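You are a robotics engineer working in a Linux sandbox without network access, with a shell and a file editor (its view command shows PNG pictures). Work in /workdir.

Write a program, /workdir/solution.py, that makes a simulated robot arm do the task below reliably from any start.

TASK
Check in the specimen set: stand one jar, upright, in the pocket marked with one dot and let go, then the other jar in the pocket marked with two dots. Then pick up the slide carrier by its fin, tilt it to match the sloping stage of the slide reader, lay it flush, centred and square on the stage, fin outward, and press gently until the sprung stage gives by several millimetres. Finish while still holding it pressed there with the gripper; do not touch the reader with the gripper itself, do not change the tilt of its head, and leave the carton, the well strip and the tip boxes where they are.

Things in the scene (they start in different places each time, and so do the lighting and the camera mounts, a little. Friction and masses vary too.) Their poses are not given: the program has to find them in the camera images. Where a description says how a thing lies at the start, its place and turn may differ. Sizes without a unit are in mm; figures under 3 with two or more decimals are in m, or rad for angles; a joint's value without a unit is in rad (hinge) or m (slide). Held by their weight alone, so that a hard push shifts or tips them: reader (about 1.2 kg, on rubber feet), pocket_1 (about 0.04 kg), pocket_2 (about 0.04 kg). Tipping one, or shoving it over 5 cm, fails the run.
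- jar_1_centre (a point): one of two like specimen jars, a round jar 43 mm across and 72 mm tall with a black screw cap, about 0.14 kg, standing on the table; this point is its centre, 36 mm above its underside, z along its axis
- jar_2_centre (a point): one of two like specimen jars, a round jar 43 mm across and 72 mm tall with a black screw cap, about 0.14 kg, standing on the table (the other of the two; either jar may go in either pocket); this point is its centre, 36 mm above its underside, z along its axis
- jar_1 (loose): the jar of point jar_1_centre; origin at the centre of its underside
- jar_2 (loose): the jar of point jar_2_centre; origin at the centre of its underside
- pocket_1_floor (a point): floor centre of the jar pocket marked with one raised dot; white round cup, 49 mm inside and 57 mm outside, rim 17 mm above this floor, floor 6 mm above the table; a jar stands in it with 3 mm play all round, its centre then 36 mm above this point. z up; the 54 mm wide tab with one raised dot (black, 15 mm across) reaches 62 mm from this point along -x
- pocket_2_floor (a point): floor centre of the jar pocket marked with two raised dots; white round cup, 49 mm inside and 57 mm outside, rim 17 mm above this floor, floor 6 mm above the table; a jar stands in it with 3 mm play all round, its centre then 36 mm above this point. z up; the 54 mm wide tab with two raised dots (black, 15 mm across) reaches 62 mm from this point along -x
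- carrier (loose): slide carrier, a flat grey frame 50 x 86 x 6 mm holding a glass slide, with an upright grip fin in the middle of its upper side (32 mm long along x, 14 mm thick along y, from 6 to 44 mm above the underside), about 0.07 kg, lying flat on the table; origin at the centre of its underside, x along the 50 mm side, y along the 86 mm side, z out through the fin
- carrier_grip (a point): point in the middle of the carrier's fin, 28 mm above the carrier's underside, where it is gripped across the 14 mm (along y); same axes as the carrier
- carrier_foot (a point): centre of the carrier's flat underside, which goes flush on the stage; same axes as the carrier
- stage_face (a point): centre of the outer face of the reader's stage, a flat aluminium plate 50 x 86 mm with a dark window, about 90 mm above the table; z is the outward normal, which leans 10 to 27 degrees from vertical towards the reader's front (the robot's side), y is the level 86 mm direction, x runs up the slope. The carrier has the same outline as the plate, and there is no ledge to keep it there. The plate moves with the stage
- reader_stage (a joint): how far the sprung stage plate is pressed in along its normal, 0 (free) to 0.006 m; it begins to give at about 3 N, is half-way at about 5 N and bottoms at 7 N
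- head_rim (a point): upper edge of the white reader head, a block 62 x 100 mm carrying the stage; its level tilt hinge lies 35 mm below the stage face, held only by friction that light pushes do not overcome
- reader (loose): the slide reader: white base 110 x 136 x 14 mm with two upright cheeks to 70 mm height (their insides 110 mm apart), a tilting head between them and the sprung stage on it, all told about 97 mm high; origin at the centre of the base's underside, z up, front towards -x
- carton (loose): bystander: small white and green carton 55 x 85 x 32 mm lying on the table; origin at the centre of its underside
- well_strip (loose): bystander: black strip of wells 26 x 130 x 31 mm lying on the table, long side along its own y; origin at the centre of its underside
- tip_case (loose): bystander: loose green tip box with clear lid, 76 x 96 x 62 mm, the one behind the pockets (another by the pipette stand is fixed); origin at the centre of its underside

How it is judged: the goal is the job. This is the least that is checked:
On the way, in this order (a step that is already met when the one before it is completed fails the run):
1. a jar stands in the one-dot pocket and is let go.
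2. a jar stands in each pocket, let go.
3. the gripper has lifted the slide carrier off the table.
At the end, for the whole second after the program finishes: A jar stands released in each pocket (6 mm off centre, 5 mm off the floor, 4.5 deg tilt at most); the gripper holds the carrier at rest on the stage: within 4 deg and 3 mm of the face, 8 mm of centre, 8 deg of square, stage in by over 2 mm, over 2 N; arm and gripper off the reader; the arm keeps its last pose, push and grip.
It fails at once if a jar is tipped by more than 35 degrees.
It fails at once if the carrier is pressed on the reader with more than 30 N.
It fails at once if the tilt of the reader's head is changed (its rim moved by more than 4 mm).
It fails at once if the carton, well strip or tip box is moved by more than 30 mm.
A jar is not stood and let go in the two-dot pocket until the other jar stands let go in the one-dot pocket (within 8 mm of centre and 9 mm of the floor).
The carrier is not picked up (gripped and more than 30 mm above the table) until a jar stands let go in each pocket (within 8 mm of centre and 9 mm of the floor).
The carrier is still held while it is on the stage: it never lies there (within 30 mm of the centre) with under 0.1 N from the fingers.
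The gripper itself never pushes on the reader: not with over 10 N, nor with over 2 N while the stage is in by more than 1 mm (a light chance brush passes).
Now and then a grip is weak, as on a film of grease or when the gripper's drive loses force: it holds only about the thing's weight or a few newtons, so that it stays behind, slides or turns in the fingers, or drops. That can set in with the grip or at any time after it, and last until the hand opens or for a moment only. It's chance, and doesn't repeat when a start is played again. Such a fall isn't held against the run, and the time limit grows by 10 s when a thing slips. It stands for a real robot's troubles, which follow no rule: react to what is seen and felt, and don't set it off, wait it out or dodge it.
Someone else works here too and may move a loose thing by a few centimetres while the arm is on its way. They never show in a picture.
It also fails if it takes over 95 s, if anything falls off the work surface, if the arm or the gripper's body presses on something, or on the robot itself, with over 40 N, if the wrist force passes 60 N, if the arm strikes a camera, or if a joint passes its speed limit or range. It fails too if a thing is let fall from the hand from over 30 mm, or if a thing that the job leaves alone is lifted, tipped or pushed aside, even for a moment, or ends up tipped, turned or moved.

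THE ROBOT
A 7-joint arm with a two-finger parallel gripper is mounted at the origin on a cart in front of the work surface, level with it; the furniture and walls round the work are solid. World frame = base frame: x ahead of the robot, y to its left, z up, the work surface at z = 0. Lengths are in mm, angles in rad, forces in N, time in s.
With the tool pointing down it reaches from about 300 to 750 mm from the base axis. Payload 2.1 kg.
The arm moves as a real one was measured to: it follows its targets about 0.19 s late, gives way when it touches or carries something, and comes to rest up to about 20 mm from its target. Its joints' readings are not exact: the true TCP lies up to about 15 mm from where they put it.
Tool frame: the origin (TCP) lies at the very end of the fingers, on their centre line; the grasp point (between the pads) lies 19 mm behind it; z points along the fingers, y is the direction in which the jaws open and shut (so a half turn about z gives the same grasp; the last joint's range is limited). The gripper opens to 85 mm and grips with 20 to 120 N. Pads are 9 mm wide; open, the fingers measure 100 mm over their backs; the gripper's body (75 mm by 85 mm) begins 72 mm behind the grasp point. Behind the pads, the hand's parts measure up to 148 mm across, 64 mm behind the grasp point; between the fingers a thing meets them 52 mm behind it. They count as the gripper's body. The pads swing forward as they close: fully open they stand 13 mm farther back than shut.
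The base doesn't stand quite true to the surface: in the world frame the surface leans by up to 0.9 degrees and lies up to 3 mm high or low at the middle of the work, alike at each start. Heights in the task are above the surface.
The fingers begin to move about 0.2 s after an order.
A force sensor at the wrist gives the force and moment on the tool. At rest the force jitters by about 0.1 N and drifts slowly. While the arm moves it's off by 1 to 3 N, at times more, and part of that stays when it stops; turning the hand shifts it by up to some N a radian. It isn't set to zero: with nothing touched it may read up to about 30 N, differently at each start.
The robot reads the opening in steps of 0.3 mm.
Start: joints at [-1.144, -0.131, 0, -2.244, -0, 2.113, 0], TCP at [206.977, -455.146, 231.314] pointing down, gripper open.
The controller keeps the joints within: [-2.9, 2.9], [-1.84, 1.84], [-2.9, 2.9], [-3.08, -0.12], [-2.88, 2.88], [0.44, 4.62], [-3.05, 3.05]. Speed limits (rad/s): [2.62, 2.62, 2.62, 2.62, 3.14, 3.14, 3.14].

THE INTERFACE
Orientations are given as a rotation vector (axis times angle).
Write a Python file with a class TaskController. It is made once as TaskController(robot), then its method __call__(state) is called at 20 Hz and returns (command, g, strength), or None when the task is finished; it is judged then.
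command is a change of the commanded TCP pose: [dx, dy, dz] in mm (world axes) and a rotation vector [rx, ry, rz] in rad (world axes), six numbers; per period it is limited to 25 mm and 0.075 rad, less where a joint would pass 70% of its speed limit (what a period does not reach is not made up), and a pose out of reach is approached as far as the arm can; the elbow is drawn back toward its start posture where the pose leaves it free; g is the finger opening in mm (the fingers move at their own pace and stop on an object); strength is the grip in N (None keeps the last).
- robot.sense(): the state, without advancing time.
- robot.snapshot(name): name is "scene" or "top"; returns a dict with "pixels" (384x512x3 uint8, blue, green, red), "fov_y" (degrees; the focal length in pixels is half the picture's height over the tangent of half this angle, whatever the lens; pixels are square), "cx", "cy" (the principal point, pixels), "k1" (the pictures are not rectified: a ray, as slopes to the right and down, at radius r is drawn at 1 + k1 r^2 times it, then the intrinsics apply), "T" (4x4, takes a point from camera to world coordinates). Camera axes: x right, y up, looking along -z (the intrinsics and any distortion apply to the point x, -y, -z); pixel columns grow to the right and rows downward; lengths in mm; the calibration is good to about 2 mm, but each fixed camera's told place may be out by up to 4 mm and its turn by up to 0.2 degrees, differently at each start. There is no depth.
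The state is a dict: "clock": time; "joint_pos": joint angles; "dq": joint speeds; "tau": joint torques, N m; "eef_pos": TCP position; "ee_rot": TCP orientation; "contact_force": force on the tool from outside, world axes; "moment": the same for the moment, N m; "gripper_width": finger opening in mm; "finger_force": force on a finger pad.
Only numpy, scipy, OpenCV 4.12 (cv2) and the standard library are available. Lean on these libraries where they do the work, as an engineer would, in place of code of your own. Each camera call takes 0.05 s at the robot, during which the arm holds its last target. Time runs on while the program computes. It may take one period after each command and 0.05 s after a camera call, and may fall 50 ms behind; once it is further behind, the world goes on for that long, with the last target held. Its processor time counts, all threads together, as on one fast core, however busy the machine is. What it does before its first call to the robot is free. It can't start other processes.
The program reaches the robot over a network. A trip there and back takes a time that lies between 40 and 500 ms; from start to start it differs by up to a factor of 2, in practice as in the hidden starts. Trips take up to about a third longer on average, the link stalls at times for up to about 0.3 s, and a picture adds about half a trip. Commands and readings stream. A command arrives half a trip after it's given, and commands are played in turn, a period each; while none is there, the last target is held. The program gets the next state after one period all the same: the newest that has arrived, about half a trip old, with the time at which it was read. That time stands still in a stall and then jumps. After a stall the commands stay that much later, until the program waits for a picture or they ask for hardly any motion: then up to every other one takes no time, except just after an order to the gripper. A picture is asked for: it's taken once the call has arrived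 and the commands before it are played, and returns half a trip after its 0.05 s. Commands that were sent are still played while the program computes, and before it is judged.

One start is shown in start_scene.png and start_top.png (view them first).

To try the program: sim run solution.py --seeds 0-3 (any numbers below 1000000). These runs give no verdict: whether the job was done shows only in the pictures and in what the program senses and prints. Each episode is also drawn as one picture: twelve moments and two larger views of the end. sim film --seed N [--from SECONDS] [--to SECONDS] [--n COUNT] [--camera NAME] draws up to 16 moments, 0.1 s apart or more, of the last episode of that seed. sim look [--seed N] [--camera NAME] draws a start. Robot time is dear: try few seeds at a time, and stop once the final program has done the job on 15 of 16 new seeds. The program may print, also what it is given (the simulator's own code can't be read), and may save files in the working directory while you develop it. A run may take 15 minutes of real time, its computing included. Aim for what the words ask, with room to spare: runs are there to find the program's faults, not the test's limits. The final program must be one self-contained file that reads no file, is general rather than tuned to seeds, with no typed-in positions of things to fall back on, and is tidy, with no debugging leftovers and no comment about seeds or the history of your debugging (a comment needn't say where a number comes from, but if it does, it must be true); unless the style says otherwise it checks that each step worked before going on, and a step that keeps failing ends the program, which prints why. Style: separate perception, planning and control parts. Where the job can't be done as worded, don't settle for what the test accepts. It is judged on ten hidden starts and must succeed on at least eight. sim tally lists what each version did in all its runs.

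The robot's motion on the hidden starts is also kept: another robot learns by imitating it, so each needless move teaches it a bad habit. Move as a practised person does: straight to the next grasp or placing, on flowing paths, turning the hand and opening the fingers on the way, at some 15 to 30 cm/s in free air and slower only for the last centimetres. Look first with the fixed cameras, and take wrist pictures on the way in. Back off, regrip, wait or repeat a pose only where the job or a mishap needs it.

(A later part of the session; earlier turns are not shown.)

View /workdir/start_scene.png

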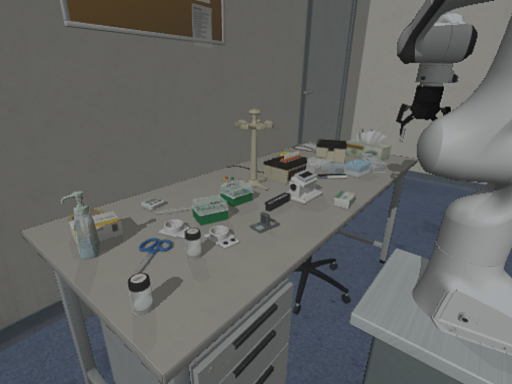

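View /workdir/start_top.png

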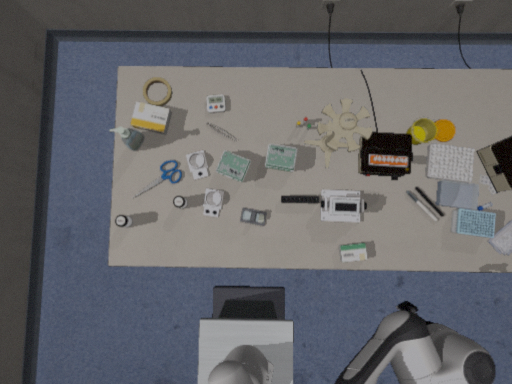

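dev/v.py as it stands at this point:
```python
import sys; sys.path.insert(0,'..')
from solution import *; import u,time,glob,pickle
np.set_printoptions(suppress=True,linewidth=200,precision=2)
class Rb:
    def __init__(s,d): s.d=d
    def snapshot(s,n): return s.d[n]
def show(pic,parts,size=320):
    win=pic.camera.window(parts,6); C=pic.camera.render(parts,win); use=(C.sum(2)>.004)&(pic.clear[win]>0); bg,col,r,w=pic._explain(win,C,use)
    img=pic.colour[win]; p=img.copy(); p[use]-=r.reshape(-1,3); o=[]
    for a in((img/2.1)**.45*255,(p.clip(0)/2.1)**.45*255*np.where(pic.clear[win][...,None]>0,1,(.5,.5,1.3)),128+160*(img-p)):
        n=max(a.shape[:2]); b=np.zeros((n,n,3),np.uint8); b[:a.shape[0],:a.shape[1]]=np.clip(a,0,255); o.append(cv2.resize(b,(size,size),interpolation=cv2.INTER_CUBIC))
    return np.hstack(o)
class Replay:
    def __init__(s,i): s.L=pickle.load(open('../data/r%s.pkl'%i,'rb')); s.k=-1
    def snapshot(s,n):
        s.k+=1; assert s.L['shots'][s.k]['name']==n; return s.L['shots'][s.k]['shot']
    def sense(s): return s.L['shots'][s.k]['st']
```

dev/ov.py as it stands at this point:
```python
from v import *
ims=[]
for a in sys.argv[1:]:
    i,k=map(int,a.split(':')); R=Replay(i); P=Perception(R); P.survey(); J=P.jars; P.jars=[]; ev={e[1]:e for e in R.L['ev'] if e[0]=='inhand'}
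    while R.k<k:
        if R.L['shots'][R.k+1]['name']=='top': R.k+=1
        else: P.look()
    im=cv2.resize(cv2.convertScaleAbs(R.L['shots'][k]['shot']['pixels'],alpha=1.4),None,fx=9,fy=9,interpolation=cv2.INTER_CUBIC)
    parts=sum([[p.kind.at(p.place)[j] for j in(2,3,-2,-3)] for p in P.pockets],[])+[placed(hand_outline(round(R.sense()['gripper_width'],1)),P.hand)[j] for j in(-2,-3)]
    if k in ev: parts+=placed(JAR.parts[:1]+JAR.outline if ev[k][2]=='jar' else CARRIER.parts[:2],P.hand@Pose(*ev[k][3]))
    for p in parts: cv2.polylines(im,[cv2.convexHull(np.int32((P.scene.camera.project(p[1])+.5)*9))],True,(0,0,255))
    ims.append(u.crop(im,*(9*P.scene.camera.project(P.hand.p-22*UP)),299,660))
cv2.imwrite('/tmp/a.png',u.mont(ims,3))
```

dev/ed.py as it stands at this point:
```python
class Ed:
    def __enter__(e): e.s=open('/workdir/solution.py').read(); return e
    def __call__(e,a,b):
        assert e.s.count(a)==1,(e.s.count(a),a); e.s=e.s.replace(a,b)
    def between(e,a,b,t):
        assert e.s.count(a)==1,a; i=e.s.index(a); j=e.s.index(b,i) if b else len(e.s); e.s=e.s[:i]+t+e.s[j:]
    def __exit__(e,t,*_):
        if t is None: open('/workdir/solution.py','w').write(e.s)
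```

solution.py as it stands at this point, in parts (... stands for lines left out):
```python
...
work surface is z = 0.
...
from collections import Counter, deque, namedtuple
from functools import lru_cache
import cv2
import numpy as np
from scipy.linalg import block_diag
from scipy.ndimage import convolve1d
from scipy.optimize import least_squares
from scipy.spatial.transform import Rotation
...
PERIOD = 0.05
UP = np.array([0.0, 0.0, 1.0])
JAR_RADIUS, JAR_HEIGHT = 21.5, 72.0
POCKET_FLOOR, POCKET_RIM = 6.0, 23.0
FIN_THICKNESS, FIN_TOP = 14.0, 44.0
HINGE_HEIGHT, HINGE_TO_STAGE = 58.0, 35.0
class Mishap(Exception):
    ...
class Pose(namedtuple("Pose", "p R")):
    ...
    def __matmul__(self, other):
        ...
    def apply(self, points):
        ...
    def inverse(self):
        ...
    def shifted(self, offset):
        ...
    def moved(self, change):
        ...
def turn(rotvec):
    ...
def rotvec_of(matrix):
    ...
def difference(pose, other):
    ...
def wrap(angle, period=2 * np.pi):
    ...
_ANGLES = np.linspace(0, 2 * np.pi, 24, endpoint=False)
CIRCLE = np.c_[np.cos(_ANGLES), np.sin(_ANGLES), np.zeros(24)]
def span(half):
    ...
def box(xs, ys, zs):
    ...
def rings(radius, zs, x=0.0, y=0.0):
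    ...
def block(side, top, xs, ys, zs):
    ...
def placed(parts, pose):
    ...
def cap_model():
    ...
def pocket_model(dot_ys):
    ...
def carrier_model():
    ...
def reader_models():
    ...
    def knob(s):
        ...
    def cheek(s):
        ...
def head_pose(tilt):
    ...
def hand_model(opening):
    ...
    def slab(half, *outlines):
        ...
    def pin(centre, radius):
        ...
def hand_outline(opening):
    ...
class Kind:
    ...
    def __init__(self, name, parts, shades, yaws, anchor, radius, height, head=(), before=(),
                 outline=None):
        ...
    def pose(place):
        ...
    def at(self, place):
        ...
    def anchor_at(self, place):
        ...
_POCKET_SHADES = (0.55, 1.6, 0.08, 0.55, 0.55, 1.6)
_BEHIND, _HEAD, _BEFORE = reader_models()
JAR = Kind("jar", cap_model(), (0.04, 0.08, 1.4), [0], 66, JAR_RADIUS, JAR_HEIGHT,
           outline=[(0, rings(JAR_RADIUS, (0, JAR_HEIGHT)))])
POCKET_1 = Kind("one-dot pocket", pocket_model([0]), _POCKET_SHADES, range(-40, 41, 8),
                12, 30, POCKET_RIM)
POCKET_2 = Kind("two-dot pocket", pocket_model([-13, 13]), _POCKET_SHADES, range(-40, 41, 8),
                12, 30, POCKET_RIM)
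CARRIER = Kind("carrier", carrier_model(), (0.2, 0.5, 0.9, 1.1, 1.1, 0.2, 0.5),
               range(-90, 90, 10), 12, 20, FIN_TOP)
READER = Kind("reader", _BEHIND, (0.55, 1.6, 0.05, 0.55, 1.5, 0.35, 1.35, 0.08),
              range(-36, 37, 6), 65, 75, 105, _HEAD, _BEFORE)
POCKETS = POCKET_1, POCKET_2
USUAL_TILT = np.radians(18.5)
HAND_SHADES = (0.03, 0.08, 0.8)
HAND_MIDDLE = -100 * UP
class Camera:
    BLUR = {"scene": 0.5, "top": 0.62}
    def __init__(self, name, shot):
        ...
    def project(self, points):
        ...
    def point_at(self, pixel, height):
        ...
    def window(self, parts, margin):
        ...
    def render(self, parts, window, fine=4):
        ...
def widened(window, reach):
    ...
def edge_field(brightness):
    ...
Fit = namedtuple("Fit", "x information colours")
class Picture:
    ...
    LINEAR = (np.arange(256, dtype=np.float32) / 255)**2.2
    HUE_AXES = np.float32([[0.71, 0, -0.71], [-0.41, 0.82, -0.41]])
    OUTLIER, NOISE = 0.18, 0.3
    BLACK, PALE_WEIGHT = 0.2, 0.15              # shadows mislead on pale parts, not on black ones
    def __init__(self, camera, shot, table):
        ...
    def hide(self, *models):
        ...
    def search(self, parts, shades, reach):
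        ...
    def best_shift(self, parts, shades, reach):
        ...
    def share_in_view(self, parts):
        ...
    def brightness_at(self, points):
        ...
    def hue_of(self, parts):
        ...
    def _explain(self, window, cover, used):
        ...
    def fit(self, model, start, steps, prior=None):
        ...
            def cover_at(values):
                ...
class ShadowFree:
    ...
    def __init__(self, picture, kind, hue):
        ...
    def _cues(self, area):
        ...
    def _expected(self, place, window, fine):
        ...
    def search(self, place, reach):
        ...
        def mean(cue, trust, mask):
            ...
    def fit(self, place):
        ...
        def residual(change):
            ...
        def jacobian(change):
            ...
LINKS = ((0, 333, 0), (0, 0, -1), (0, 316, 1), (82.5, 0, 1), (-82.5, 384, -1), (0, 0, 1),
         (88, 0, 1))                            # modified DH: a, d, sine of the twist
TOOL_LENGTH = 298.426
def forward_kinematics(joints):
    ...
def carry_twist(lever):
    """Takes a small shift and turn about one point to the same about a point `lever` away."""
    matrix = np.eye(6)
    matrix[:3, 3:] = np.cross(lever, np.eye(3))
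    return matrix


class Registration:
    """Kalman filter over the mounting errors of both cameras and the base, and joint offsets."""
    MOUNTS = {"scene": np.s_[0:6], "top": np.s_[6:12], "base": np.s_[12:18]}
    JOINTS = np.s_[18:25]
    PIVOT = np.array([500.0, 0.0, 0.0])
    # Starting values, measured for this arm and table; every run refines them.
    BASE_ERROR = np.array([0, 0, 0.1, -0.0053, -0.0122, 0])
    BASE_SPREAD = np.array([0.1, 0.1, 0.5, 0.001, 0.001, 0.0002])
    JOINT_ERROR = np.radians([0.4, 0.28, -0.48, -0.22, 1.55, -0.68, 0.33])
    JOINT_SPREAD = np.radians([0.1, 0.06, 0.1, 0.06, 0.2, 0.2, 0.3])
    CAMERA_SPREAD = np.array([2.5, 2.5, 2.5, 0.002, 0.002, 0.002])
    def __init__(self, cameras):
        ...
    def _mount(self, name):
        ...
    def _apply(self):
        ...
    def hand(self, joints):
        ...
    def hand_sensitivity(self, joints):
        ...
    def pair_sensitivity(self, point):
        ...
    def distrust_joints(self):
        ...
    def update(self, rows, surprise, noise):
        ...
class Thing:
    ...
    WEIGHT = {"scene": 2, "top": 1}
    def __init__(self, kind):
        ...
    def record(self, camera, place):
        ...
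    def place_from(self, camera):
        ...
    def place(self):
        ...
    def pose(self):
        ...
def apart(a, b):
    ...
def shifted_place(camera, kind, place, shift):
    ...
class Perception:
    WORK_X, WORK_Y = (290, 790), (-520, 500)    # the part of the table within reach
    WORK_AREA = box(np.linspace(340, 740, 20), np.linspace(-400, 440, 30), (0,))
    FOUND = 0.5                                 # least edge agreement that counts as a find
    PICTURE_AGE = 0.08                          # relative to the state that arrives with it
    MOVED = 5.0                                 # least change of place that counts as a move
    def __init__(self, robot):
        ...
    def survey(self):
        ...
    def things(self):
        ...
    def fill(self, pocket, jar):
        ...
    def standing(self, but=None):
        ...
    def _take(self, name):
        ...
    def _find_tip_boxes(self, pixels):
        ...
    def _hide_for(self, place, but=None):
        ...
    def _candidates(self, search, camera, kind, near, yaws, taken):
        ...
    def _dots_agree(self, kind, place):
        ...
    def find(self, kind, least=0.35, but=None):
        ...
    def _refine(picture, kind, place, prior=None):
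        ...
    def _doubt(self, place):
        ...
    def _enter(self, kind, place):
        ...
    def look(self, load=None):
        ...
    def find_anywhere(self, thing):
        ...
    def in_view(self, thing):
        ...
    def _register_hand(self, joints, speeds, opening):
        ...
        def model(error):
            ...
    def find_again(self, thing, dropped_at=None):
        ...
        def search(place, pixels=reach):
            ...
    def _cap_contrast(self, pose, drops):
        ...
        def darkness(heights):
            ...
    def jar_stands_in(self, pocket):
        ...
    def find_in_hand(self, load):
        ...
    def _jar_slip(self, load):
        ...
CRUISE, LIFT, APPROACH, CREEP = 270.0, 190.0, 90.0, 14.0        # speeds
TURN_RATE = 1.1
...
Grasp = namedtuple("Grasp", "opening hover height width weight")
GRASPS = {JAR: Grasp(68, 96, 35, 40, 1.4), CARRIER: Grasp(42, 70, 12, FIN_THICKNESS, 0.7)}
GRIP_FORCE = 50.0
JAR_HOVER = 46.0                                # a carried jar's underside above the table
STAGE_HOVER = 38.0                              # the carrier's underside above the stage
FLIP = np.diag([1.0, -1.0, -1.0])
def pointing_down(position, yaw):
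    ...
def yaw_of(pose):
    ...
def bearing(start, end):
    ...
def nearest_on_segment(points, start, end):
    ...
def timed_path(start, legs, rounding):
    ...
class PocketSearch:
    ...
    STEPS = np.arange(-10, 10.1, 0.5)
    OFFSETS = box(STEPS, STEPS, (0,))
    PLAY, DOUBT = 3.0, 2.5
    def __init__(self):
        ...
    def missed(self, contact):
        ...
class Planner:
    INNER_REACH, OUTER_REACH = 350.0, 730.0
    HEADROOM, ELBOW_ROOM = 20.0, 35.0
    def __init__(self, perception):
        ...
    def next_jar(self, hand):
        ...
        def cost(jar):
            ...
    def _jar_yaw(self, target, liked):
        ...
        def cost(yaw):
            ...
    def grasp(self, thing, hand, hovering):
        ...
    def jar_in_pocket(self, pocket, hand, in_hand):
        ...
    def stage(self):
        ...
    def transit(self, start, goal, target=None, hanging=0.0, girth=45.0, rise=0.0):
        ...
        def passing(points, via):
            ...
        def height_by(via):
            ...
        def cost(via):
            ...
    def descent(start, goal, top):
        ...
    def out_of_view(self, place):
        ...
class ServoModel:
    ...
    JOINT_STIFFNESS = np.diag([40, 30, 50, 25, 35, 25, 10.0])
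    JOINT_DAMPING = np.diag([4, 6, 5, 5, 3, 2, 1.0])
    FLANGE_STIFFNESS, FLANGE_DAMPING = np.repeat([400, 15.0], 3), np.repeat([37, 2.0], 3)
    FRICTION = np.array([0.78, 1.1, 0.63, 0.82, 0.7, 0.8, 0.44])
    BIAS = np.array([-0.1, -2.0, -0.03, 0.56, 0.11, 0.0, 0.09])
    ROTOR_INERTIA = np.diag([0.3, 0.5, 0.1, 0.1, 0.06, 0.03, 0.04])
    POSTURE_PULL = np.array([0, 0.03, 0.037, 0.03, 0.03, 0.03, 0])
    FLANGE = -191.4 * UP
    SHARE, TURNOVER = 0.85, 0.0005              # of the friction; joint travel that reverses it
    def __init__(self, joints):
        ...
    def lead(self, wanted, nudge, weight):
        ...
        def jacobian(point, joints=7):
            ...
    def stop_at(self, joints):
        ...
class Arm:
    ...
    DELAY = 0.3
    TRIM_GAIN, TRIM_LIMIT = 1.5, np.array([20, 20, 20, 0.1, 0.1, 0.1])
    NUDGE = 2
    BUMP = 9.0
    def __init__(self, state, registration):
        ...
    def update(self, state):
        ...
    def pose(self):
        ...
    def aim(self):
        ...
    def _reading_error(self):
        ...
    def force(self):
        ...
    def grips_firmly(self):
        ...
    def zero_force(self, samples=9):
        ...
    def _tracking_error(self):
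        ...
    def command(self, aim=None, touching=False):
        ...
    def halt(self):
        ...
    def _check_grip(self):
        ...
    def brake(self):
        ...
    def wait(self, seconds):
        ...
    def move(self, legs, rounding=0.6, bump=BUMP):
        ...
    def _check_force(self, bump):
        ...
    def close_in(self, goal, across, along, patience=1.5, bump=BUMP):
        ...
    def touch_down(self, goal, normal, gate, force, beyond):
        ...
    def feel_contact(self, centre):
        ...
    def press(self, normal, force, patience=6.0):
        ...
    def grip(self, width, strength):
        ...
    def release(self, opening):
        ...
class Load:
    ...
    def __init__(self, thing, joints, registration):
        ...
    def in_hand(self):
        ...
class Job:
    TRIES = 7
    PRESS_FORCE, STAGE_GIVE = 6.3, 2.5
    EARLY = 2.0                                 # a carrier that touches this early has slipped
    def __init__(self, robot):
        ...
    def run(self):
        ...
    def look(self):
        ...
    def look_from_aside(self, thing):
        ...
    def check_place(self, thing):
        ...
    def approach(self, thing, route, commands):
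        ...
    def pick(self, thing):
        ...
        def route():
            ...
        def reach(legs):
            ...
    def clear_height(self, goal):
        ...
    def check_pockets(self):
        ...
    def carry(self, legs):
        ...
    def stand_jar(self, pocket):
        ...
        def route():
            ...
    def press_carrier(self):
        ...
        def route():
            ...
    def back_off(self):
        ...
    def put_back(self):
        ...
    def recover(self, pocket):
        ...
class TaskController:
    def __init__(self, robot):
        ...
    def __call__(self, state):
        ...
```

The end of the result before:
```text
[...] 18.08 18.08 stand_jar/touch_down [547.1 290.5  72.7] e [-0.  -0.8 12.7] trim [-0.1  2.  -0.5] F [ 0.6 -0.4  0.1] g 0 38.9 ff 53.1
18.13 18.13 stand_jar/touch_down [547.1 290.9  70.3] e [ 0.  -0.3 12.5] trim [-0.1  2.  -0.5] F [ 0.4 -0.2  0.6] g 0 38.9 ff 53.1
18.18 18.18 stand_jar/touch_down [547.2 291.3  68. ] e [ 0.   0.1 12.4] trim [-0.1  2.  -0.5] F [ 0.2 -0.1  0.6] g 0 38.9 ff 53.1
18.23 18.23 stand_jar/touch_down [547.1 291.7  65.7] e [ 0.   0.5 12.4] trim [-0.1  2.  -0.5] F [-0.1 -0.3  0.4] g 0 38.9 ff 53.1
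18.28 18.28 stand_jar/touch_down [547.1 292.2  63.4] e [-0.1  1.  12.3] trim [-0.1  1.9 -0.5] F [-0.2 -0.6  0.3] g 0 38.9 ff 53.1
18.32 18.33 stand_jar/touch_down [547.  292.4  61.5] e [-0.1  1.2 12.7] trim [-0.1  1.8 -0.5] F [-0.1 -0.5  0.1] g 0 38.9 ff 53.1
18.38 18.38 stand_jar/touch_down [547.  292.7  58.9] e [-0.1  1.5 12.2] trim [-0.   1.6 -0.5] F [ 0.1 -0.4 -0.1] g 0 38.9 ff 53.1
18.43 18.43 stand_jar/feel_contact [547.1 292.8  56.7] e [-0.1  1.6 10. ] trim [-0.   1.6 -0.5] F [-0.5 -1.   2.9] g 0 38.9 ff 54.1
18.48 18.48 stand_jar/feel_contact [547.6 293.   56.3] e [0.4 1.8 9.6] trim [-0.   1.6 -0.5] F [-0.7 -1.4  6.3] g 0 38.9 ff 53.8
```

```bash
cd /workdir/dev; export OMP_NUM_THREADS=1 OPENBLAS_NUM_THREADS=1
python - <<'E'
from v import *
T=pickle.load(open('../data/r18.pkl','rb'))['ticks']
for t in T:
    if 31.5<t['t']<35: print('%.2f'%t['t'],np.array(t['st']['joint_pos']),np.array(t['st']['dq'])[4:],'yaw w %.2f c %.2f r %.2f'%tuple(yaw_of(Pose(*t[k])) for k in('wanted','cmd','true')),t['true'][0].round())
E
python ov.py 18:5 18:6 18:7
```

View /tmp/a.png

```text
31.53 [ 0.06  0.38 -0.02 -2.2   0.    2.59  1.59] [-0. -0. -0.] yaw w -1.55 c -1.55 r -1.58 [551.  22.  12.]
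31.58 [ 0.06  0.38 -0.02 -2.2   0.    2.59  1.59] [0. 0. 0.] yaw w -1.55 c -1.55 r -1.58 [551.  22.  12.]
31.63 [ 0.06  0.38 -0.02 -2.2   0.    2.59  1.59] [-0.   -0.01  0.  ] yaw w -1.55 c -1.55 r -1.58 [552.  22.  12.]
31.68 [ 0.06  0.38 -0.02 -2.2   0.    2.59  1.59] [-0. -0. -0.] yaw w -1.55 c -1.54 r -1.58 [552.  22.  13.]
31.73 [ 0.06  0.38 -0.02 -2.2   0.    2.59  1.59] [ 0. -0.  0.] yaw w -1.55 c -1.54 r -1.58 [552.  22.  13.]
31.78 [ 0.06  0.38 -0.02 -2.2   0.    2.59  1.59] [-0.  0. -0.] yaw w -1.55 c -1.54 r -1.58 [552.  22.  12.]
31.83 [ 0.06  0.38 -0.02 -2.2   0.    2.59  1.59] [-0. -0.  0.] yaw w -1.55 c -1.54 r -1.58 [552.  22.  12.]
31.88 [ 0.06  0.38 -0.02 -2.2   0.    2.59  1.59] [ 0. -0. -0.] yaw w -1.55 c -1.54 r -1.58 [552.  22.  12.]
31.93 [ 0.06  0.38 -0.02 -2.2   0.    2.59  1.59] [-0. -0.  0.] yaw w -1.55 c -1.54 r -1.58 [552.  22.  12.]
31.98 [ 0.06  0.38 -0.02 -2.2   0.    2.59  1.59] [0. 0. 0.] yaw w -1.55 c -1.55 r -1.58 [552.  22.  12.]
32.03 [ 0.06  0.38 -0.02 -2.2   0.    2.59  1.59] [-0.   -0.01  0.  ] yaw w -1.55 c -1.56 r -1.58 [552.  22.  13.]
32.08 [ 0.06  0.38 -0.02 -2.2   0.    2.59  1.59] [-0.   -0.02  0.  ] yaw w -1.55 c -1.56 r -1.58 [552.  22.  13.]
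32.13 [ 0.06  0.38 -0.02 -2.2   0.    2.59  1.59] [-0.   -0.08 -0.  ] yaw w -1.55 c -1.57 r -1.58 [553.  22.  14.]
32.18 [ 0.06  0.37 -0.02 -2.2   0.    2.58  1.59] [ 0.   -0.16 -0.  ] yaw w -1.55 c -1.57 r -1.58 [553.  22.  17.]
32.23 [ 0.06  0.36 -0.02 -2.2   0.    2.57  1.59] [ 0.   -0.24 -0.  ] yaw w -1.55 c -1.57 r -1.58 [553.  22.  22.]
32.28 [ 0.06  0.35 -0.02 -2.2   0.    2.56  1.59] [-0.   -0.31  0.  ] yaw w -1.55 c -1.57 r -1.58 [553.  22.  28.]
32.33 [ 0.06  0.33 -0.02 -2.2   0.    2.54  1.59] [ 0.   -0.37 -0.  ] yaw w -1.55 c -1.57 r -1.58 [553.  23.  36.]
32.38 [ 0.06  0.32 -0.02 -2.19  0.    2.52  1.59] [-0.   -0.43  0.  ] yaw w -1.55 c -1.57 r -1.58 [553.  23.  44.]
32.43 [ 0.06  0.29 -0.02 -2.19  0.    2.5   1.59] [-0.01 -0.47 -0.  ] yaw w -1.55 c -1.53 r -1.58 [553.  24.  55.]
32.48 [ 0.06  0.28 -0.02 -2.19  0.    2.47  1.59] [-0.02 -0.47  0.  ] yaw w -1.54 c -1.52 r -1.58 [554.  24.  66.]
32.53 [ 0.06  0.26 -0.02 -2.18 -0.    2.45  1.59] [-0.02 -0.46  0.  ] yaw w -1.53 c -1.50 r -1.58 [554.  24.  74.]
32.58 [ 0.06  0.24 -0.02 -2.17 -0.    2.43  1.59] [-0.02 -0.44 -0.  ] yaw w -1.51 c -1.46 r -1.58 [555.  24.  86.]
32.63 [ 0.06  0.22 -0.02 -2.17 -0.    2.4   1.59] [-0.02 -0.44  0.  ] yaw w -1.49 c -1.42 r -1.58 [555.  24.  95.]
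32.68 [ 0.06  0.21 -0.02 -2.16 -0.    2.38  1.59] [-0.03 -0.42  0.  ] yaw w -1.45 c -1.37 r -1.58 [555.  24. 105.]
32.73 [ 0.06  0.19 -0.02 -2.16 -0.01  2.37  1.59] [-0.06 -0.4   0.  ] yaw w -1.41 c -1.31 r -1.58 [555.  23. 112.]
32.78 [ 0.06  0.18 -0.02 -2.16 -0.01  2.35  1.59] [-0.09 -0.35 -0.07] yaw w -1.36 c -1.26 r -1.57 [555.  22. 121.]
32.83 [ 0.06  0.16 -0.02 -2.15 -0.02  2.33  1.58] [-0.14 -0.24 -0.24] yaw w -1.31 c -1.20 r -1.56 [554.  20. 130.]
32.88 [ 0.05  0.15 -0.03 -2.15 -0.02  2.32  1.56] [-0.2  -0.13 -0.43] yaw w -1.26 c -1.15 r -1.54 [554.  16. 136.]
32.93 [ 0.05  0.14 -0.03 -2.16 -0.04  2.32  1.54] [-0.25  0.01 -0.63] yaw w -1.21 c -1.10 r -1.52 [554.   9. 141.]
32.98 [ 0.04  0.12 -0.03 -2.16 -0.05  2.32  1.5 ] [-0.29  0.14 -0.83] yaw w -1.16 c -1.05 r -1.49 [553.   1. 145.]
33.03 [ 0.03  0.11 -0.04 -2.18 -0.07  2.33  1.46] [-0.32  0.35 -1.  ] yaw w -1.11 c -0.99 r -1.44 [553. -10. 147.]
33.08 [ 0.02  0.1  -0.05 -2.19 -0.08  2.35  1.4 ] [-0.34  0.47 -1.12] yaw w -1.06 c -0.94 r -1.40 [553. -23. 148.]
33.13 [ 0.01  0.09 -0.05 -2.21 -0.1   2.38  1.34] [-0.34  0.54 -1.19] yaw w -1.01 c -0.89 r -1.35 [552. -36. 148.]
33.18 [-0.    0.08 -0.06 -2.23 -0.12  2.41  1.28] [-0.32  0.57 -1.22] yaw w -0.95 c -0.84 r -1.30 [552. -50. 147.]
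33.23 [-0.02  0.08 -0.07 -2.25 -0.13  2.44  1.22] [-0.3   0.59 -1.23] yaw w -0.90 c -0.78 r -1.25 [551. -64. 147.]
33.28 [-0.03  0.07 -0.08 -2.27 -0.14  2.47  1.16] [-0.27  0.59 -1.24] yaw w -0.85 c -0.73 r -1.20 [550. -77. 147.]
33.33 [-0.04  0.06 -0.09 -2.29 -0.16  2.5   1.1 ] [-0.24  0.61 -1.27] yaw w -0.80 c -0.69 r -1.15 [550. -89. 146.]
33.38 [-0.06  0.05 -0.1  -2.3  -0.17  2.53  1.04] [-0.19  0.62 -1.3 ] yaw w -0.74 c -0.63 r -1.10 [ 549. -102.  146.]
33.43 [-0.07  0.05 -0.11 -2.32 -0.18  2.55  0.98] [-0.15  0.63 -1.34] yaw w -0.69 c -0.58 r -1.05 [ 549. -112.  146.]
33.48 [-0.08  0.04 -0.12 -2.33 -0.18  2.58  0.91] [-0.09  0.64 -1.4 ] yaw w -0.64 c -0.52 r -1.00 [ 548. -124.  146.]
33.53 [-0.09  0.04 -0.13 -2.35 -0.18  2.62  0.83] [ 0.    0.66 -1.49] yaw w -0.58 c -0.46 r -0.94 [ 547. -138.  147.]
33.58 [-0.11  0.04 -0.14 -2.36 -0.18  2.66  0.75] [ 0.    0.67 -1.54] yaw w -0.53 c -0.41 r -0.89 [ 547. -150.  147.]
33.63 [-0.12  0.03 -0.15 -2.38 -0.18  2.69  0.67] [ 0.21  0.65 -1.66] yaw w -0.48 c -0.36 r -0.84 [ 546. -163.  147.]
33.68 [-0.14  0.03 -0.16 -2.39 -0.17  2.72  0.59] [ 0.41  0.64 -1.85] yaw w -0.43 c -0.32 r -0.78 [ 545. -174.  147.]
33.73 [-0.15  0.03 -0.17 -2.4  -0.14  2.75  0.51] [ 0.56  0.64 -1.98] yaw w -0.39 c -0.29 r -0.74 [ 544. -184.  147.]
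33.78 [-0.16  0.04 -0.18 -2.41 -0.11  2.78  0.39] [ 0.76  0.6  -2.12] yaw w -0.35 c -0.28 r -0.68 [ 543. -197.  147.]
33.83 [-0.18  0.04 -0.18 -2.42 -0.06  2.81  0.28] [ 0.91  0.54 -2.19] yaw w -0.33 c -0.28 r -0.63 [ 543. -208.  147.]
33.88 [-0.19  0.04 -0.19 -2.42 -0.02  2.83  0.19] [ 1.03  0.48 -2.23] yaw w -0.32 c -0.29 r -0.59 [ 542. -217.  147.]
33.93 [-0.21  0.05 -0.19 -2.42  0.04  2.86  0.06] [ 1.17  0.41 -2.25] yaw w -0.31 c -0.30 r -0.53 [ 541. -229.  147.]
33.98 [-0.22  0.06 -0.19 -2.42  0.1   2.88 -0.06] [ 1.23  0.38 -2.2 ] yaw w -0.31 c -0.30 r -0.49 [ 541. -238.  146.]
34.03 [-0.23  0.06 -0.18 -2.42  0.16  2.9  -0.16] [ 1.1   0.33 -1.93] yaw w -0.31 c -0.31 r -0.45 [ 541. -246.  145.]
34.08 [-0.25  0.07 -0.18 -2.42  0.21  2.91 -0.25] [ 0.88  0.27 -1.5 ] yaw w -0.31 c -0.30 r -0.41 [ 540. -253.  144.]
34.13 [-0.27  0.08 -0.17 -2.42  0.25  2.92 -0.31] [ 0.61  0.22 -1.01] yaw w -0.31 c -0.31 r -0.39 [ 539. -259.  142.]
34.18 [-0.28  0.08 -0.16 -2.42  0.27  2.93 -0.35] [ 0.33  0.16 -0.54] yaw w -0.31 c -0.32 r -0.38 [ 539. -263.  141.]
34.23 [-0.29  0.09 -0.16 -2.42  0.28  2.94 -0.36] [ 0.13  0.11 -0.23] yaw w -0.31 c -0.32 r -0.37 [ 538. -265.  139.]
34.63 [-0.29  0.09 -0.15 -2.42  0.28  2.94 -0.37] [0.01 0.06 0.  ] yaw w -0.31 c -0.30 r -0.37 [ 537. -267.  136.]
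34.68 [-0.3   0.09 -0.14 -2.42  0.27  2.95 -0.36] [-0.01  0.    0.01] yaw w -0.31 c -0.30 r -0.38 [ 537. -267.  136.]
34.73 [-0.3   0.09 -0.14 -2.42  0.27  2.95 -0.36] [-0.    0.    0.01] yaw w -0.31 c -0.30 r -0.38 [ 537. -267.  136.]
34.78 [-0.3   0.09 -0.14 -2.42  0.27  2.95 -0.36] [-0.  0.  0.] yaw w -0.31 c -0.29 r -0.38 [ 537. -267.  136.]
34.83 [-0.3   0.09 -0.14 -2.42  0.27  2.95 -0.36] [-0. -0. -0.] yaw w -0.31 c -0.29 r -0.38 [ 537. -267.  136.]
34.88 [-0.3   0.1  -0.14 -2.42  0.27  2.95 -0.36] [ 0.02  0.04 -0.02] yaw w -0.31 c -0.29 r -0.38 [ 537. -267.  135.]
34.93 [-0.31  0.1  -0.14 -2.42  0.28  2.95 -0.36] [ 0.08  0.08 -0.09] yaw w -0.31 c -0.29 r -0.38 [ 537. -267.  135.]
34.98 [-0.31  0.1  -0.13 -2.42  0.28  2.96 -0.37] [ 0.12  0.11 -0.14] yaw w -0.31 c -0.29 r -0.37 [ 537. -267.  134.]
```

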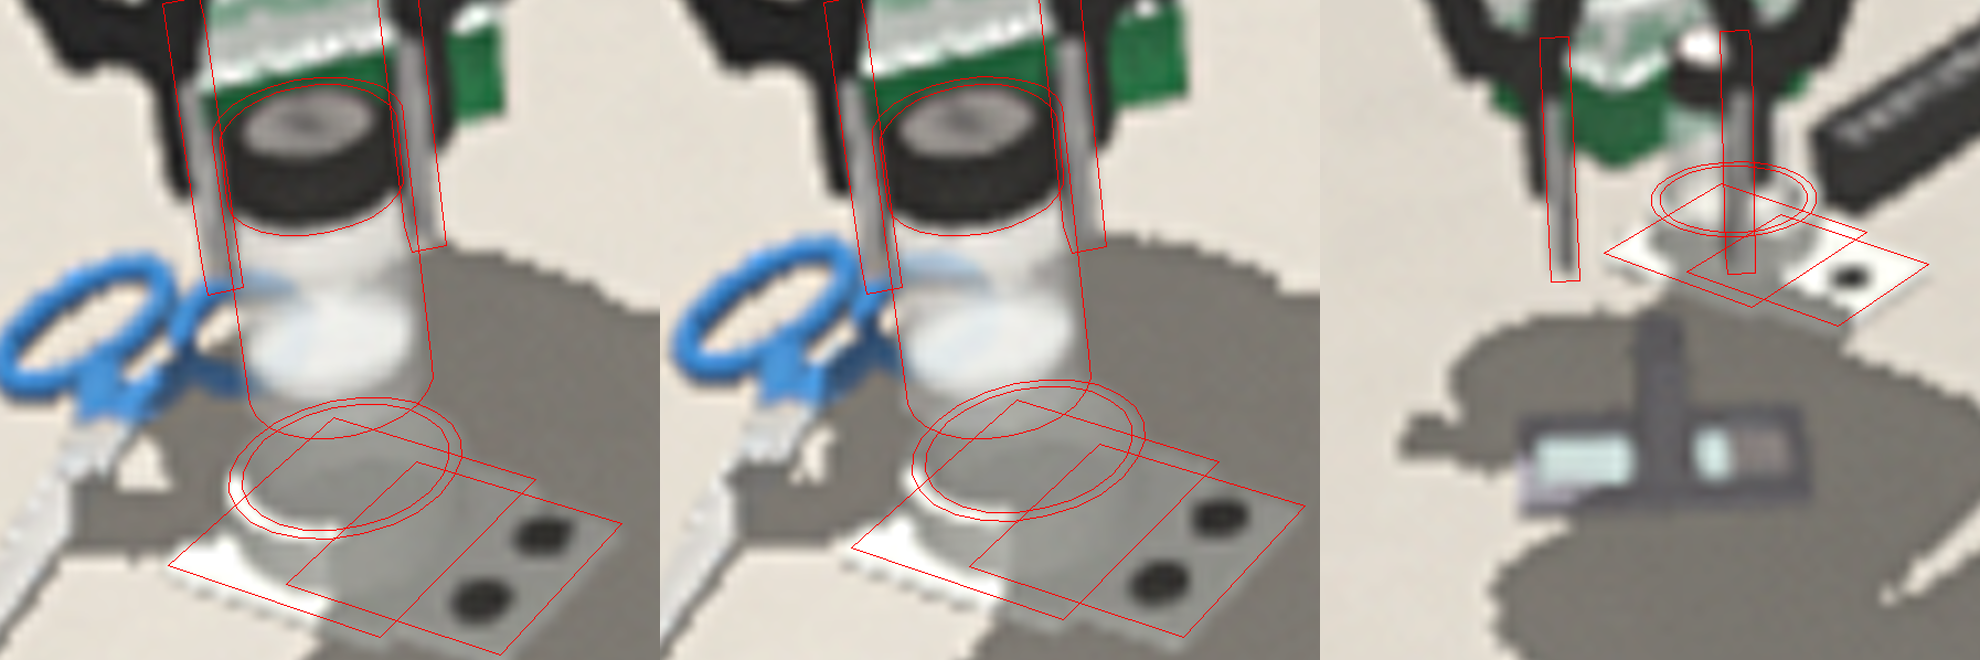

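```bash
cd /workdir/dev; export OMP_NUM_THREADS=1 OPENBLAS_NUM_THREADS=1
cat > tq.py <<'E'
from v import *
from multiprocessing import Pool
def one(i):
    d=pickle.load(open('../data/s%d.pkl'%i,'rb')); P=Perception(Rb(d)); P.survey(); pl=Planner(P); out=[]
    for po in P.pockets: P.fill(po,P.jars[0])
    for tilt in(P.reader.place[3],np.radians(27)):
        q=np.array([-1.144,-0.131,0,-2.244,0,2.113,0]); S=ServoModel(q); h=forward_kinematics(q)[0]
        def go(legs):
            nonlocal h; pa=timed_path(h,legs,.6); m=0
            for p in pa: S.lead(p,np.zeros(6),0); m=max(m,(np.abs(S.speeds)/([2.62]*4+[3.14]*3)).max())
            h=pa[-1]; return m,len(pa)*.05
        go([(pointing_down((*P.pockets[1].place[:2],40),-.8),200)]); g=pl.grasp(P.carrier,h,False); go([(g,200)]); P.held=P.carrier
        s=P.reader.pose@head_pose(tilt)@Pose(35*UP,np.eye(3)); goal=s@Pose(12*UP,FLIP).inverse()
        out+=[np.degrees(tilt),*go(pl.transit(h,goal.shifted(38*s.R[:,2]),None,22,50))]; go([(goal,45)]); out+=[*S.joints[4:6]]; P.held=None
    return [i,*P.reader.place[:2],*out]
O=np.array(Pool(4).map(one,range(44))); print(O[np.argsort(-O[:,9])][:10]); print(O.mean(0)); print(O.max(0))
E
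python tq.py
python - <<'E'
from ed import Ed
with Ed() as r:
    r('''        via[2] = height + (1 - share) * max(start.p[2] - height, 0)
        return legs + [(Pose(via, turn(share * way[3:]) @ start.R), CRUISE),
                       (Pose(np.r_[goal.p[:2], height], goal.R), CRUISE), (goal, LIFT)]
''','''        via[2] = height + (1 - share) * max(start.p[2] - height, 0)
        partly = turn(share * way[3:]) @ start.R
        lean = np.hypot(*goal.R[:2, 2])         # a tilted hand turns badly, so it turns early
        partly = turn(UP * min(1.5 * lean, 1) * (1 - share) * way[5]) @ partly
        return legs + [(Pose(via, partly), CRUISE),
                       (Pose(np.r_[goal.p[:2], height], goal.R), CRUISE), (goal, LIFT)]
''')
E
python tq.py
```

```text
[[  32.    567.6  -262.8    15.27    0.61    2.45    0.25    2.71   27.      1.02    2.55    0.89    2.96]
 [  28.    557.76 -193.51   22.29    0.85    2.7     0.73    2.78   27.      0.99    2.7     1.03    2.8 ]
 [  29.    531.35 -340.68   12.72    0.55    2.75    0.2     2.63   27.      0.98    2.8     0.88    2.93]
 [  36.    505.96 -290.78   19.8     0.82    2.9     0.56    2.82   27.      0.96    2.9     1.17    2.84]
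 [  17.    480.49 -327.49   12.99    0.61    2.7     0.29    2.67   27.      0.94    2.8     1.07    2.86]
 [  25.    545.81 -230.15   14.59    0.62    3.05    0.39    2.64   27.      0.9     3.1     1.04    2.74]
 [  41.    488.2  -305.59   20.17    0.75    2.75    0.66    2.61   27.      0.87    2.75    0.95    2.6 ]
 [  38.    479.39 -269.09   23.29    0.8     3.      0.82    2.82   27.      0.85    3.05    1.07    2.82]
 [  15.    563.   -350.49   24.51    0.75    2.9     0.63    2.81   27.      0.84    2.9     0.78    2.84]
 [  20.    459.64 -322.01   16.97    0.73    2.75    0.5     2.72   27.      0.84    2.75    0.38    2.99]]
[  21.5   503.41 -282.82   19.07    0.44    2.56    0.46    2.79   27.      0.59    2.59    0.86    2.9 ]
[  43.    581.32 -139.2    25.94    0.85    3.15    0.86    3.15   27.      1.02    3.2     1.17    3.23]
[[  31.    489.54 -253.71   19.24    0.64    2.85    0.51    2.85   27.      0.76    2.9     1.08    2.93]
 [  25.    545.81 -230.15   14.59    0.63    3.15    0.4     2.64   27.      0.73    3.4     1.02    2.75]
 [  17.    480.49 -327.49   12.99    0.6     2.8     0.29    2.67   27.      0.72    3.05    1.05    2.87]
 [  28.    557.76 -193.51   22.29    0.61    2.95    0.73    2.78   27.      0.69    3.05    1.02    2.8 ]
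 [  29.    531.35 -340.68   12.72    0.55    2.8     0.21    2.63   27.      0.68    3.05    0.89    2.93]
 [  32.    567.6  -262.8    15.27    0.48    2.65    0.26    2.71   27.      0.68    2.8     0.89    2.96]
 [  36.    505.96 -290.78   19.8     0.59    3.2     0.56    2.82   27.      0.66    3.35    1.09    2.88]
 [   7.    496.34 -299.6    16.97    0.58    2.75    0.5     2.61   27.      0.63    2.95    0.92    2.64]
 [  34.    441.61 -264.05   22.72    0.57    2.45    0.76    2.71   27.      0.62    2.5     0.95    2.7 ]
 [  13.    508.61 -195.05   21.72    0.46    1.95    0.65    2.91   27.      0.61    1.95    1.09    2.96]]
[  21.5   503.41 -282.82   19.07    0.4     2.64    0.46    2.79   27.      0.52    2.7     0.88    2.9 ]
[  43.    581.32 -139.2    25.94    0.64    3.35    0.86    3.15   27.      0.76    3.45    1.09    3.23]
```

```bash
cd /workdir/dev; export OMP_NUM_THREADS=1 OPENBLAS_NUM_THREADS=1
python - <<'E'
from ed import Ed
with Ed() as r:
    r("TURN_RATE = 1.1","TURN_RATE = 1.0")
    r('''            lined_up |= share == 1 and (np.linalg.norm(np.cross(error, normal)) < 1.4
                                        or elapsed > lining + 1.5)
''','''            near = (np.linalg.norm(np.cross(error, normal)) < 1.4
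                    and np.linalg.norm(np.cross(twist, normal)) < 0.02)
            lined_up |= share == 1 and (near or elapsed > lining + 1.5)
''')
    r('''            error = self.pose.p - goal.p
            if self.force @ normal''','''            error, twist = difference(self.pose, goal).reshape(2, 3)
            if self.force @ normal''')
E
cat > tj.py <<'E'
from v import *
from multiprocessing import Pool
np.set_printoptions(precision=1)
J0=Registration.JOINT_ERROR.copy()
def run(i,J):
    Registration.JOINT_ERROR=J; R=Replay(i); P=Perception(R); P.survey(); P.jars=[]; o=[]
    while R.k+1<len(R.L['shots']):
        P.look(); o.append(P.hand.shifted(-P.pockets[0].pose.p))
    return o
def one(i):
    a=run(i,J0); b=run(i,J0+np.random.default_rng(i).normal(0,1,7)*np.radians([.4,.3,.4,.3,.8,.8,.8])); return [difference(x,y) for x,y in zip(a,b)]
for d in Pool(4).map(one,[4,6,7,8,9,10,11,3]): print(*[x[:3] for x in d],np.degrees(d[-1][3:]))
E
python tj.py; python pool.py "list(range(12))+[13,14,15,16,17,18]"
```

```text
[ 0.2  0.4 -1. ] [ 0.5 -0.2 -1.4] [ 0.8 -0.4 -1.3] [ 0.9 -0.2 -0.9] [ 0.5 -0.  -0.9] [ 0.2 -0.5 -1.1] [ 0.5 -0.1 -0.9]
[ 0.4 -0.4 -0.6] [ 0.6 -0.6 -0.5] [ 0.8 -0.5 -0.5] [ 0.7 -0.5 -0.3] [ 0.6 -0.5 -0.4] [-0.1 -0.6 -0.4] [-0.1  0.  -0. ]
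[-1.8  2.9  2.2] [-1.7  2.5  2.1] [-2.7  2.5  1.9] [-0.6  0.9  1.4] [-0.8  1.2  1.3] [-0.7 -1.3  1.5] [-0.1 -0.3  0. ]
[ 0.   0.2 -0.5] [ 1.9 -1.5 -1.2] [ 1.6 -1.  -0.9] [ 1.8 -1.9 -0.8] [ 1.6 -1.2 -0.7] [ 0.9 -2.1 -0.7] [ 0.  -0.  -0.4]
[-1.   1.1  0.7] [0.2 0.2 0.3] [-0.5 -0.2  0.4] [ 1.  -0.3  0.2] [ 0.6 -0.6  0.3] [ 1.6 -0.6  0.1] [-0.6  0.1  0.8]
[-0.2  0.2 -1.1] [ 1.3 -0.6 -1.1] [ 0.6 -1.  -1. ] [ 2.  -1.2 -0.9] [ 1.2 -1.7 -0.6] [ 2.5 -2.  -0.5] [-0.2  0.1  0.5]
[-2.1  2.3  2.7] [-3.2  3.   3.2] [-2.8  3.2  3. ] [-3.4  2.8  2.8] [-3.1  3.1  2.3] [-4.1  2.8  2.4] [-0.  -0.3  0.1]
[ 2.8 -2.3 -3.3] [ 3.5 -3.9 -4.3] [ 4.3 -3.6 -4.5] [ 2.8 -4.5 -4.1] [ 3.6 -3.8 -3.6] [ 2.3 -4.8 -2.2] [ 0.   0.2 -1.2]
none 0 chi0 494 chi 433 n 994 nll -3004
    [0.13 0.65 0.61] [-0.36 -0.02  0.46  0.08 -0.07 -0.19  0.07] [-0.  0.  0.  0. -0. -0. -0.  0. -0.  0.  0.]
    [0.53 0.48 0.76] [0.09 0.03 0.08 0.06 0.06 0.07 0.08] [0. 0. 0. 0. 0. 0. 0. 0. 0. 0. 0.]
none 0.02 chi0 489 chi 431 n 994 nll -3002
none 0.05 chi0 474 chi 422 n 994 nll -2991
all 0 chi0 494 chi 396 n 994 nll -3041
    [-1.4   0.63  1.55] [-0.29 -0.05  0.35  0.04 -0.03 -0.13  0.01] [-1.58 12.17  1.81  9.95 -1.6  -2.01  1.18  1.55 -0.1  -1.16  1.88]
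    [0.73 0.64 0.9 ] [0.1  0.04 0.09 0.07 0.06 0.07 0.09] [0.79 4.51 1.39 7.41 1.07 2.55 0.64 0.7  0.78 0.9  0.93]
all 0.02 chi0 489 chi 393 n 994 nll -3039
all 0.05 chi0 474 chi 384 n 994 nll -3029
f 0 chi0 494 chi 406 n 994 nll -3031
    [-1.51  0.86  1.89] [-0.26 -0.05  0.35  0.09 -0.03 -0.15  0.02] [-1.2   0.    1.71  0.   -0.32 -1.33  0.    1.92  0.24 -0.62  1.86]
    [0.72 0.62 0.89] [0.1  0.04 0.09 0.07 0.06 0.07 0.09] [0.7  0.   1.32 0.   0.79 2.51 0.   0.68 0.76 0.88 0.92]
f 0.02 chi0 489 chi 403 n 994 nll -3029
f 0.05 chi0 474 chi 395 n 994 nll -3019
```

```bash
cd /workdir/dev; export OMP_NUM_THREADS=1 OPENBLAS_NUM_THREADS=1
grep -n "TURN_RATE =\|twist = diff" ../solution.py
python - <<'E'
from ed import Ed
with Ed() as r:
    r("[0, 0, 0.1, -0.0053, -0.0122, 0]","[0, 0, 0.1, -0.0047, -0.0115, 0]")
    r("[0.4, 0.28, -0.48, -0.22, 1.55, -0.68, 0.33]","[0.05, 0.26, -0.03, -0.14, 1.48, -0.87, 0.4]")
E
awk 'length>100{print FILENAME": "FNR": "$0}' ../solution.py
python - <<'E'
import re,collections,ast
s=open('/workdir/solution.py').read(); t=ast.parse(s)
c=collections.Counter(re.findall(r'[A-Za-z_]\w*',s))
names=set()
for n in ast.walk(t):
    if isinstance(n,(ast.FunctionDef,ast.ClassDef)): names.add(n.name)
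    if isinstance(n,ast.Name) and isinstance(n.ctx,ast.Store): names.add(n.id)
    if isinstance(n,ast.Attribute) and isinstance(n.ctx,ast.Store): names.add(n.attr)
    if isinstance(n,ast.alias): names.add(n.asname or n.name)
    if isinstance(n,ast.FunctionDef):
        ld={m.id for m in ast.walk(n) if isinstance(m,ast.Name) and isinstance(m.ctx,ast.Load)}
        st={m.id for m in ast.walk(n) if isinstance(m,ast.Name) and isinstance(m.ctx,ast.Store)}|{a.arg for a in n.args.args}
        if st-ld-{'_','self'}: print(n.name,st-ld-{'_','self'})
print([n for n in names if c[n]==1])
E
sed -n '/^class Job/,$p' ../solution.py
```

```text
928:TURN_RATE = 1.0
1302:            error, twist = difference(self.pose, goal).reshape(2, 3)
../solution.py: 486:             return np.transpose([residual(change + d) - residual(change - d) for d in np.eye(3)]) / 2
../solution.py: 834:                  + np.outer(ray, ray) + np.diag(np.array([0.35, 0.35, 0.35, 0.006, 0.006, 0.01])**2))
../solution.py: 1321:         """Just after touching down: where the load is borne, level with and relative to `centre`."""
['__matmul__', '__call__', 'TaskController']
class Job:
    TRIES = 7
    PRESS_FORCE, STAGE_GIVE = 6.3, 2.5
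    EARLY = 2.0                                 # a carrier that touches this early has slipped

    def __init__(self, robot):
        self.robot = robot
        self.seen = Perception(robot)
        self.plan = Planner(self.seen)
        self.arm = Arm(robot.sense(), self.seen.registration)
        self.load = None
        self.dropped = {}                       # thing: where it left the hand
        self.search = PocketSearch()
        self.felt_height = 0.0                  # the stage may be this much higher than it looks

    def run(self):
        """Do whichever step is due until the job is done or one step has failed too often."""
        self.seen.survey()
        self.arm.update(self.robot.sense())
        failures, troubled = Counter(), False
        while True:
            pocket = next((p for p in self.seen.pockets if p not in self.seen.filled), None)
            try:
                if troubled:
                    yield from self.recover(pocket)
                elif not self.load:
                    yield from self.pick(self.plan.next_jar(self.arm.aim) if pocket
                                         else self.seen.carrier)
                elif pocket:
                    yield from self.stand_jar(pocket)
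                else:
                    yield from self.press_carrier()
                    return
                troubled = False
            except Mishap as mishap:
                failures[pocket] += 1
                if failures[pocket] >= self.TRIES:
                    raise
                print(f"Trying again: {mishap}.")
                troubled = True

    def look(self):
        yield from self.arm.wait(0.1)
        self.seen.look(self.load)
        if self.load:
            self.load.slipped_to = self.seen.find_in_hand(self.load) or self.load.slipped_to

    def look_from_aside(self, thing):
        """Get the arm out of the way and search the whole table for a thing."""
        place = self.dropped.get(thing, thing.place)
        aside = self.plan.out_of_view(place)
        yield from self.arm.move(self.plan.transit(self.arm.aim, aside, hanging=60))
        yield from self.look()
        self.seen.find_anywhere(thing)
        self.arm.update(self.robot.sense())

    def check_place(self, thing):
        """From the pose above a thing, see where it is now. False if the arm had to leave."""
        yield from self.look()
        for jar in self.seen.jars:
            if jar not in (thing, self.seen.held) and self.seen.in_view(jar):
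                self.seen.find_again(jar)
        if not self.seen.find_again(thing):
            yield from self.look_from_aside(thing)
            return False
        self.arm.update(self.robot.sense())
        return True

    def approach(self, thing, route, commands):
        """Travel `route()` to above a thing by means of `commands`, and check its place."""
        yield from commands(route())
        if not (yield from self.check_place(thing)):
            yield from commands(route())

    def pick(self, thing):
        arm, plan, grasp = self.arm, self.plan, GRASPS[thing.kind]

        def route():
            hover = plan.grasp(thing, arm.aim, False).shifted((grasp.hover - grasp.height) * UP)
            return plan.transit(arm.aim, hover, thing, rise=self.clear_height(hover))

        def reach(legs):
            for command in arm.move(legs):
                yield command
                if arm.pose.p[2] > 85 or apart(arm.pose.p, thing.place) < 20:
                    arm.opening = grasp.opening

        yield from self.approach(thing, route, reach)
        self.check_pockets()
        goal = plan.grasp(thing, arm.aim, True)
        yield from arm.move(plan.descent(arm.aim, goal, thing.kind.height), 0.4, bump=5)
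        yield from arm.close_in(goal, 2, 6, bump=5)
        if not (yield from arm.grip(grasp.width, GRIP_FORCE)):
            raise Mishap(f"the fingers did not get hold of the {thing.kind.name}")
        self.load = Load(thing, arm.joints, self.seen.registration)
        self.seen.held, arm.weight = thing, grasp.weight

    def clear_height(self, goal):
        """How high the empty hand has to rise before it makes for `goal`."""
        aim = self.arm.aim.p
        return 108 if aim[2] < 85 and apart(aim, goal.p) > 25 else 0

    def check_pockets(self):
        for pocket in self.seen.filled:
            if self.seen.jar_stands_in(pocket) is False:
                self.seen.find_again(pocket)    # the jar may have nudged it aside
            if self.seen.jar_stands_in(pocket) is False:
                jar = self.seen.filled.pop(pocket)
                self.seen.jars.append(jar)
                self.dropped[jar] = pocket.place
                raise Mishap(f"no jar stands in the {pocket.kind.name}")

    def carry(self, legs):
        """Move with the load. If the grip slackens while lifting, set it back and grip anew."""
        arm = self.arm
        start, lifting = arm.aim, arm.aim.p[2] < GRASPS[self.load.kind].height + 3
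        for command in arm.move(legs):
            yield command
            if lifting and apart(arm.pose.p, start.p) < 15 and not arm.grips_firmly:
                arm.halt()
                above = Pose(np.r_[start.p[:2], arm.aim.p[2]], start.R)
                yield from arm.move([(above, LIFT), (start, APPROACH)], 0.4)
                yield from arm.close_in(start, 3, 3)
                yield from arm.release(GRASPS[self.load.kind].opening)
                raise Mishap("the grip lost its force")

    def stand_jar(self, pocket):
        arm, plan, load = self.arm, self.plan, self.load

        def route():
            goal = plan.jar_in_pocket(pocket, arm.aim, load.in_hand)
            hover = goal.shifted((JAR_HOVER - POCKET_FLOOR) * UP)
            return plan.transit(arm.aim, hover, pocket, load.in_hand.p[2], JAR_RADIUS + 5)

        yield from self.approach(pocket, route, self.carry)
        goal = plan.jar_in_pocket(pocket, arm.aim, load.in_hand).shifted(self.search.aim)
        depth = POCKET_RIM - POCKET_FLOOR
        short = yield from arm.touch_down(goal, UP, depth + 3, 2.3, 45)
        if short > 1.3 * depth:
            raise Mishap("the jar hangs lower in the fingers than it did")
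        if short > 0.55 * depth:
            self.search.missed((yield from arm.feel_contact((arm.pose @ load.in_hand).p)))
            raise Mishap("the jar came down on the pocket's rim")
        yield from arm.release(GRASPS[JAR].opening)
        self.seen.fill(pocket, load.thing)
        self.load, self.search = None, PocketSearch()

    def press_carrier(self):
        arm, plan, load = self.arm, self.plan, self.load

        def route():
            stage = plan.stage()
            hover = (stage @ load.in_hand.inverse()).shifted(STAGE_HOVER * stage.R[:, 2])
            return plan.transit(arm.aim, hover, None, load.in_hand.p[2] + 10, 50)

        yield from self.approach(self.seen.reader, route, self.carry)
        stage = plan.stage()
        goal, normal = stage @ load.in_hand.inverse(), stage.R[:, 2]
        short = yield from arm.touch_down(goal, normal, 10, 2.0, 35)
        if short > self.felt_height + self.EARLY:
            self.felt_height = min(short, 2 * self.EARLY)
            yield from self.put_back()
            raise Mishap("the carrier met the stage early, so it has slipped in the fingers")
        yield from arm.press(normal, self.PRESS_FORCE)
        if short - (arm.pose.p - goal.p) @ normal < self.STAGE_GIVE:
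            raise Mishap("the stage does not give")

    def back_off(self):
        arm = self.arm
        arm.halt()
        yield from arm.move([(arm.aim.shifted(-22 * arm.aim.R[:, 2]), APPROACH)], 0.4, np.inf)

    def put_back(self):
        """Stand the load where it was picked up, and let go."""
        arm, grasp = self.arm, self.seen.registration.hand(self.load.joints)
        yield from self.back_off()
        yield from arm.move(self.plan.transit(arm.aim, grasp.shifted(40 * UP), None, 40, 50))
        yield from arm.touch_down(grasp, UP, 0, 2.0, 15)
        yield from arm.release(GRASPS[self.load.kind].opening)

    def recover(self, pocket):
        """Get clear after a mishap, and find whatever has left the hand."""
        arm, seen = self.arm, self.seen
        if self.load and arm.held_width:
            yield from self.back_off()
            return
        if self.load:
            self.dropped[self.load.thing] = arm.pose.p
            self.load = seen.held = None
        grasp = GRASPS[JAR if pocket else CARRIER]
        yield from arm.brake()
        yield from arm.release(grasp.opening)
        rise = grasp.hover - arm.aim.p[2]
        if rise > 5:
            yield from arm.move([(arm.aim.shifted(rise * UP), LIFT)], 0.4, np.inf)
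        for thing, place in list(self.dropped.items()):
            yield from self.look()
            if pocket and apart(place, pocket.place) < 40 and seen.jar_stands_in(pocket):
                seen.fill(pocket, thing)
            elif not seen.find_again(thing, dropped_at=place):
                yield from self.look_from_aside(thing)
            self.dropped.pop(thing, None)
            arm.update(self.robot.sense())


class TaskController:
    def __init__(self, robot):
        self.robot, self.job, self.steps = robot, None, None

    def __call__(self, state):
        if self.job is None:
            self.job = Job(self.robot)
            self.steps = self.job.run()
        else:
            self.job.arm.update(state)
        try:
            return next(self.steps, None)
        except Mishap as mishap:
            print(f"Giving up: {mishap}.")
            return None
```

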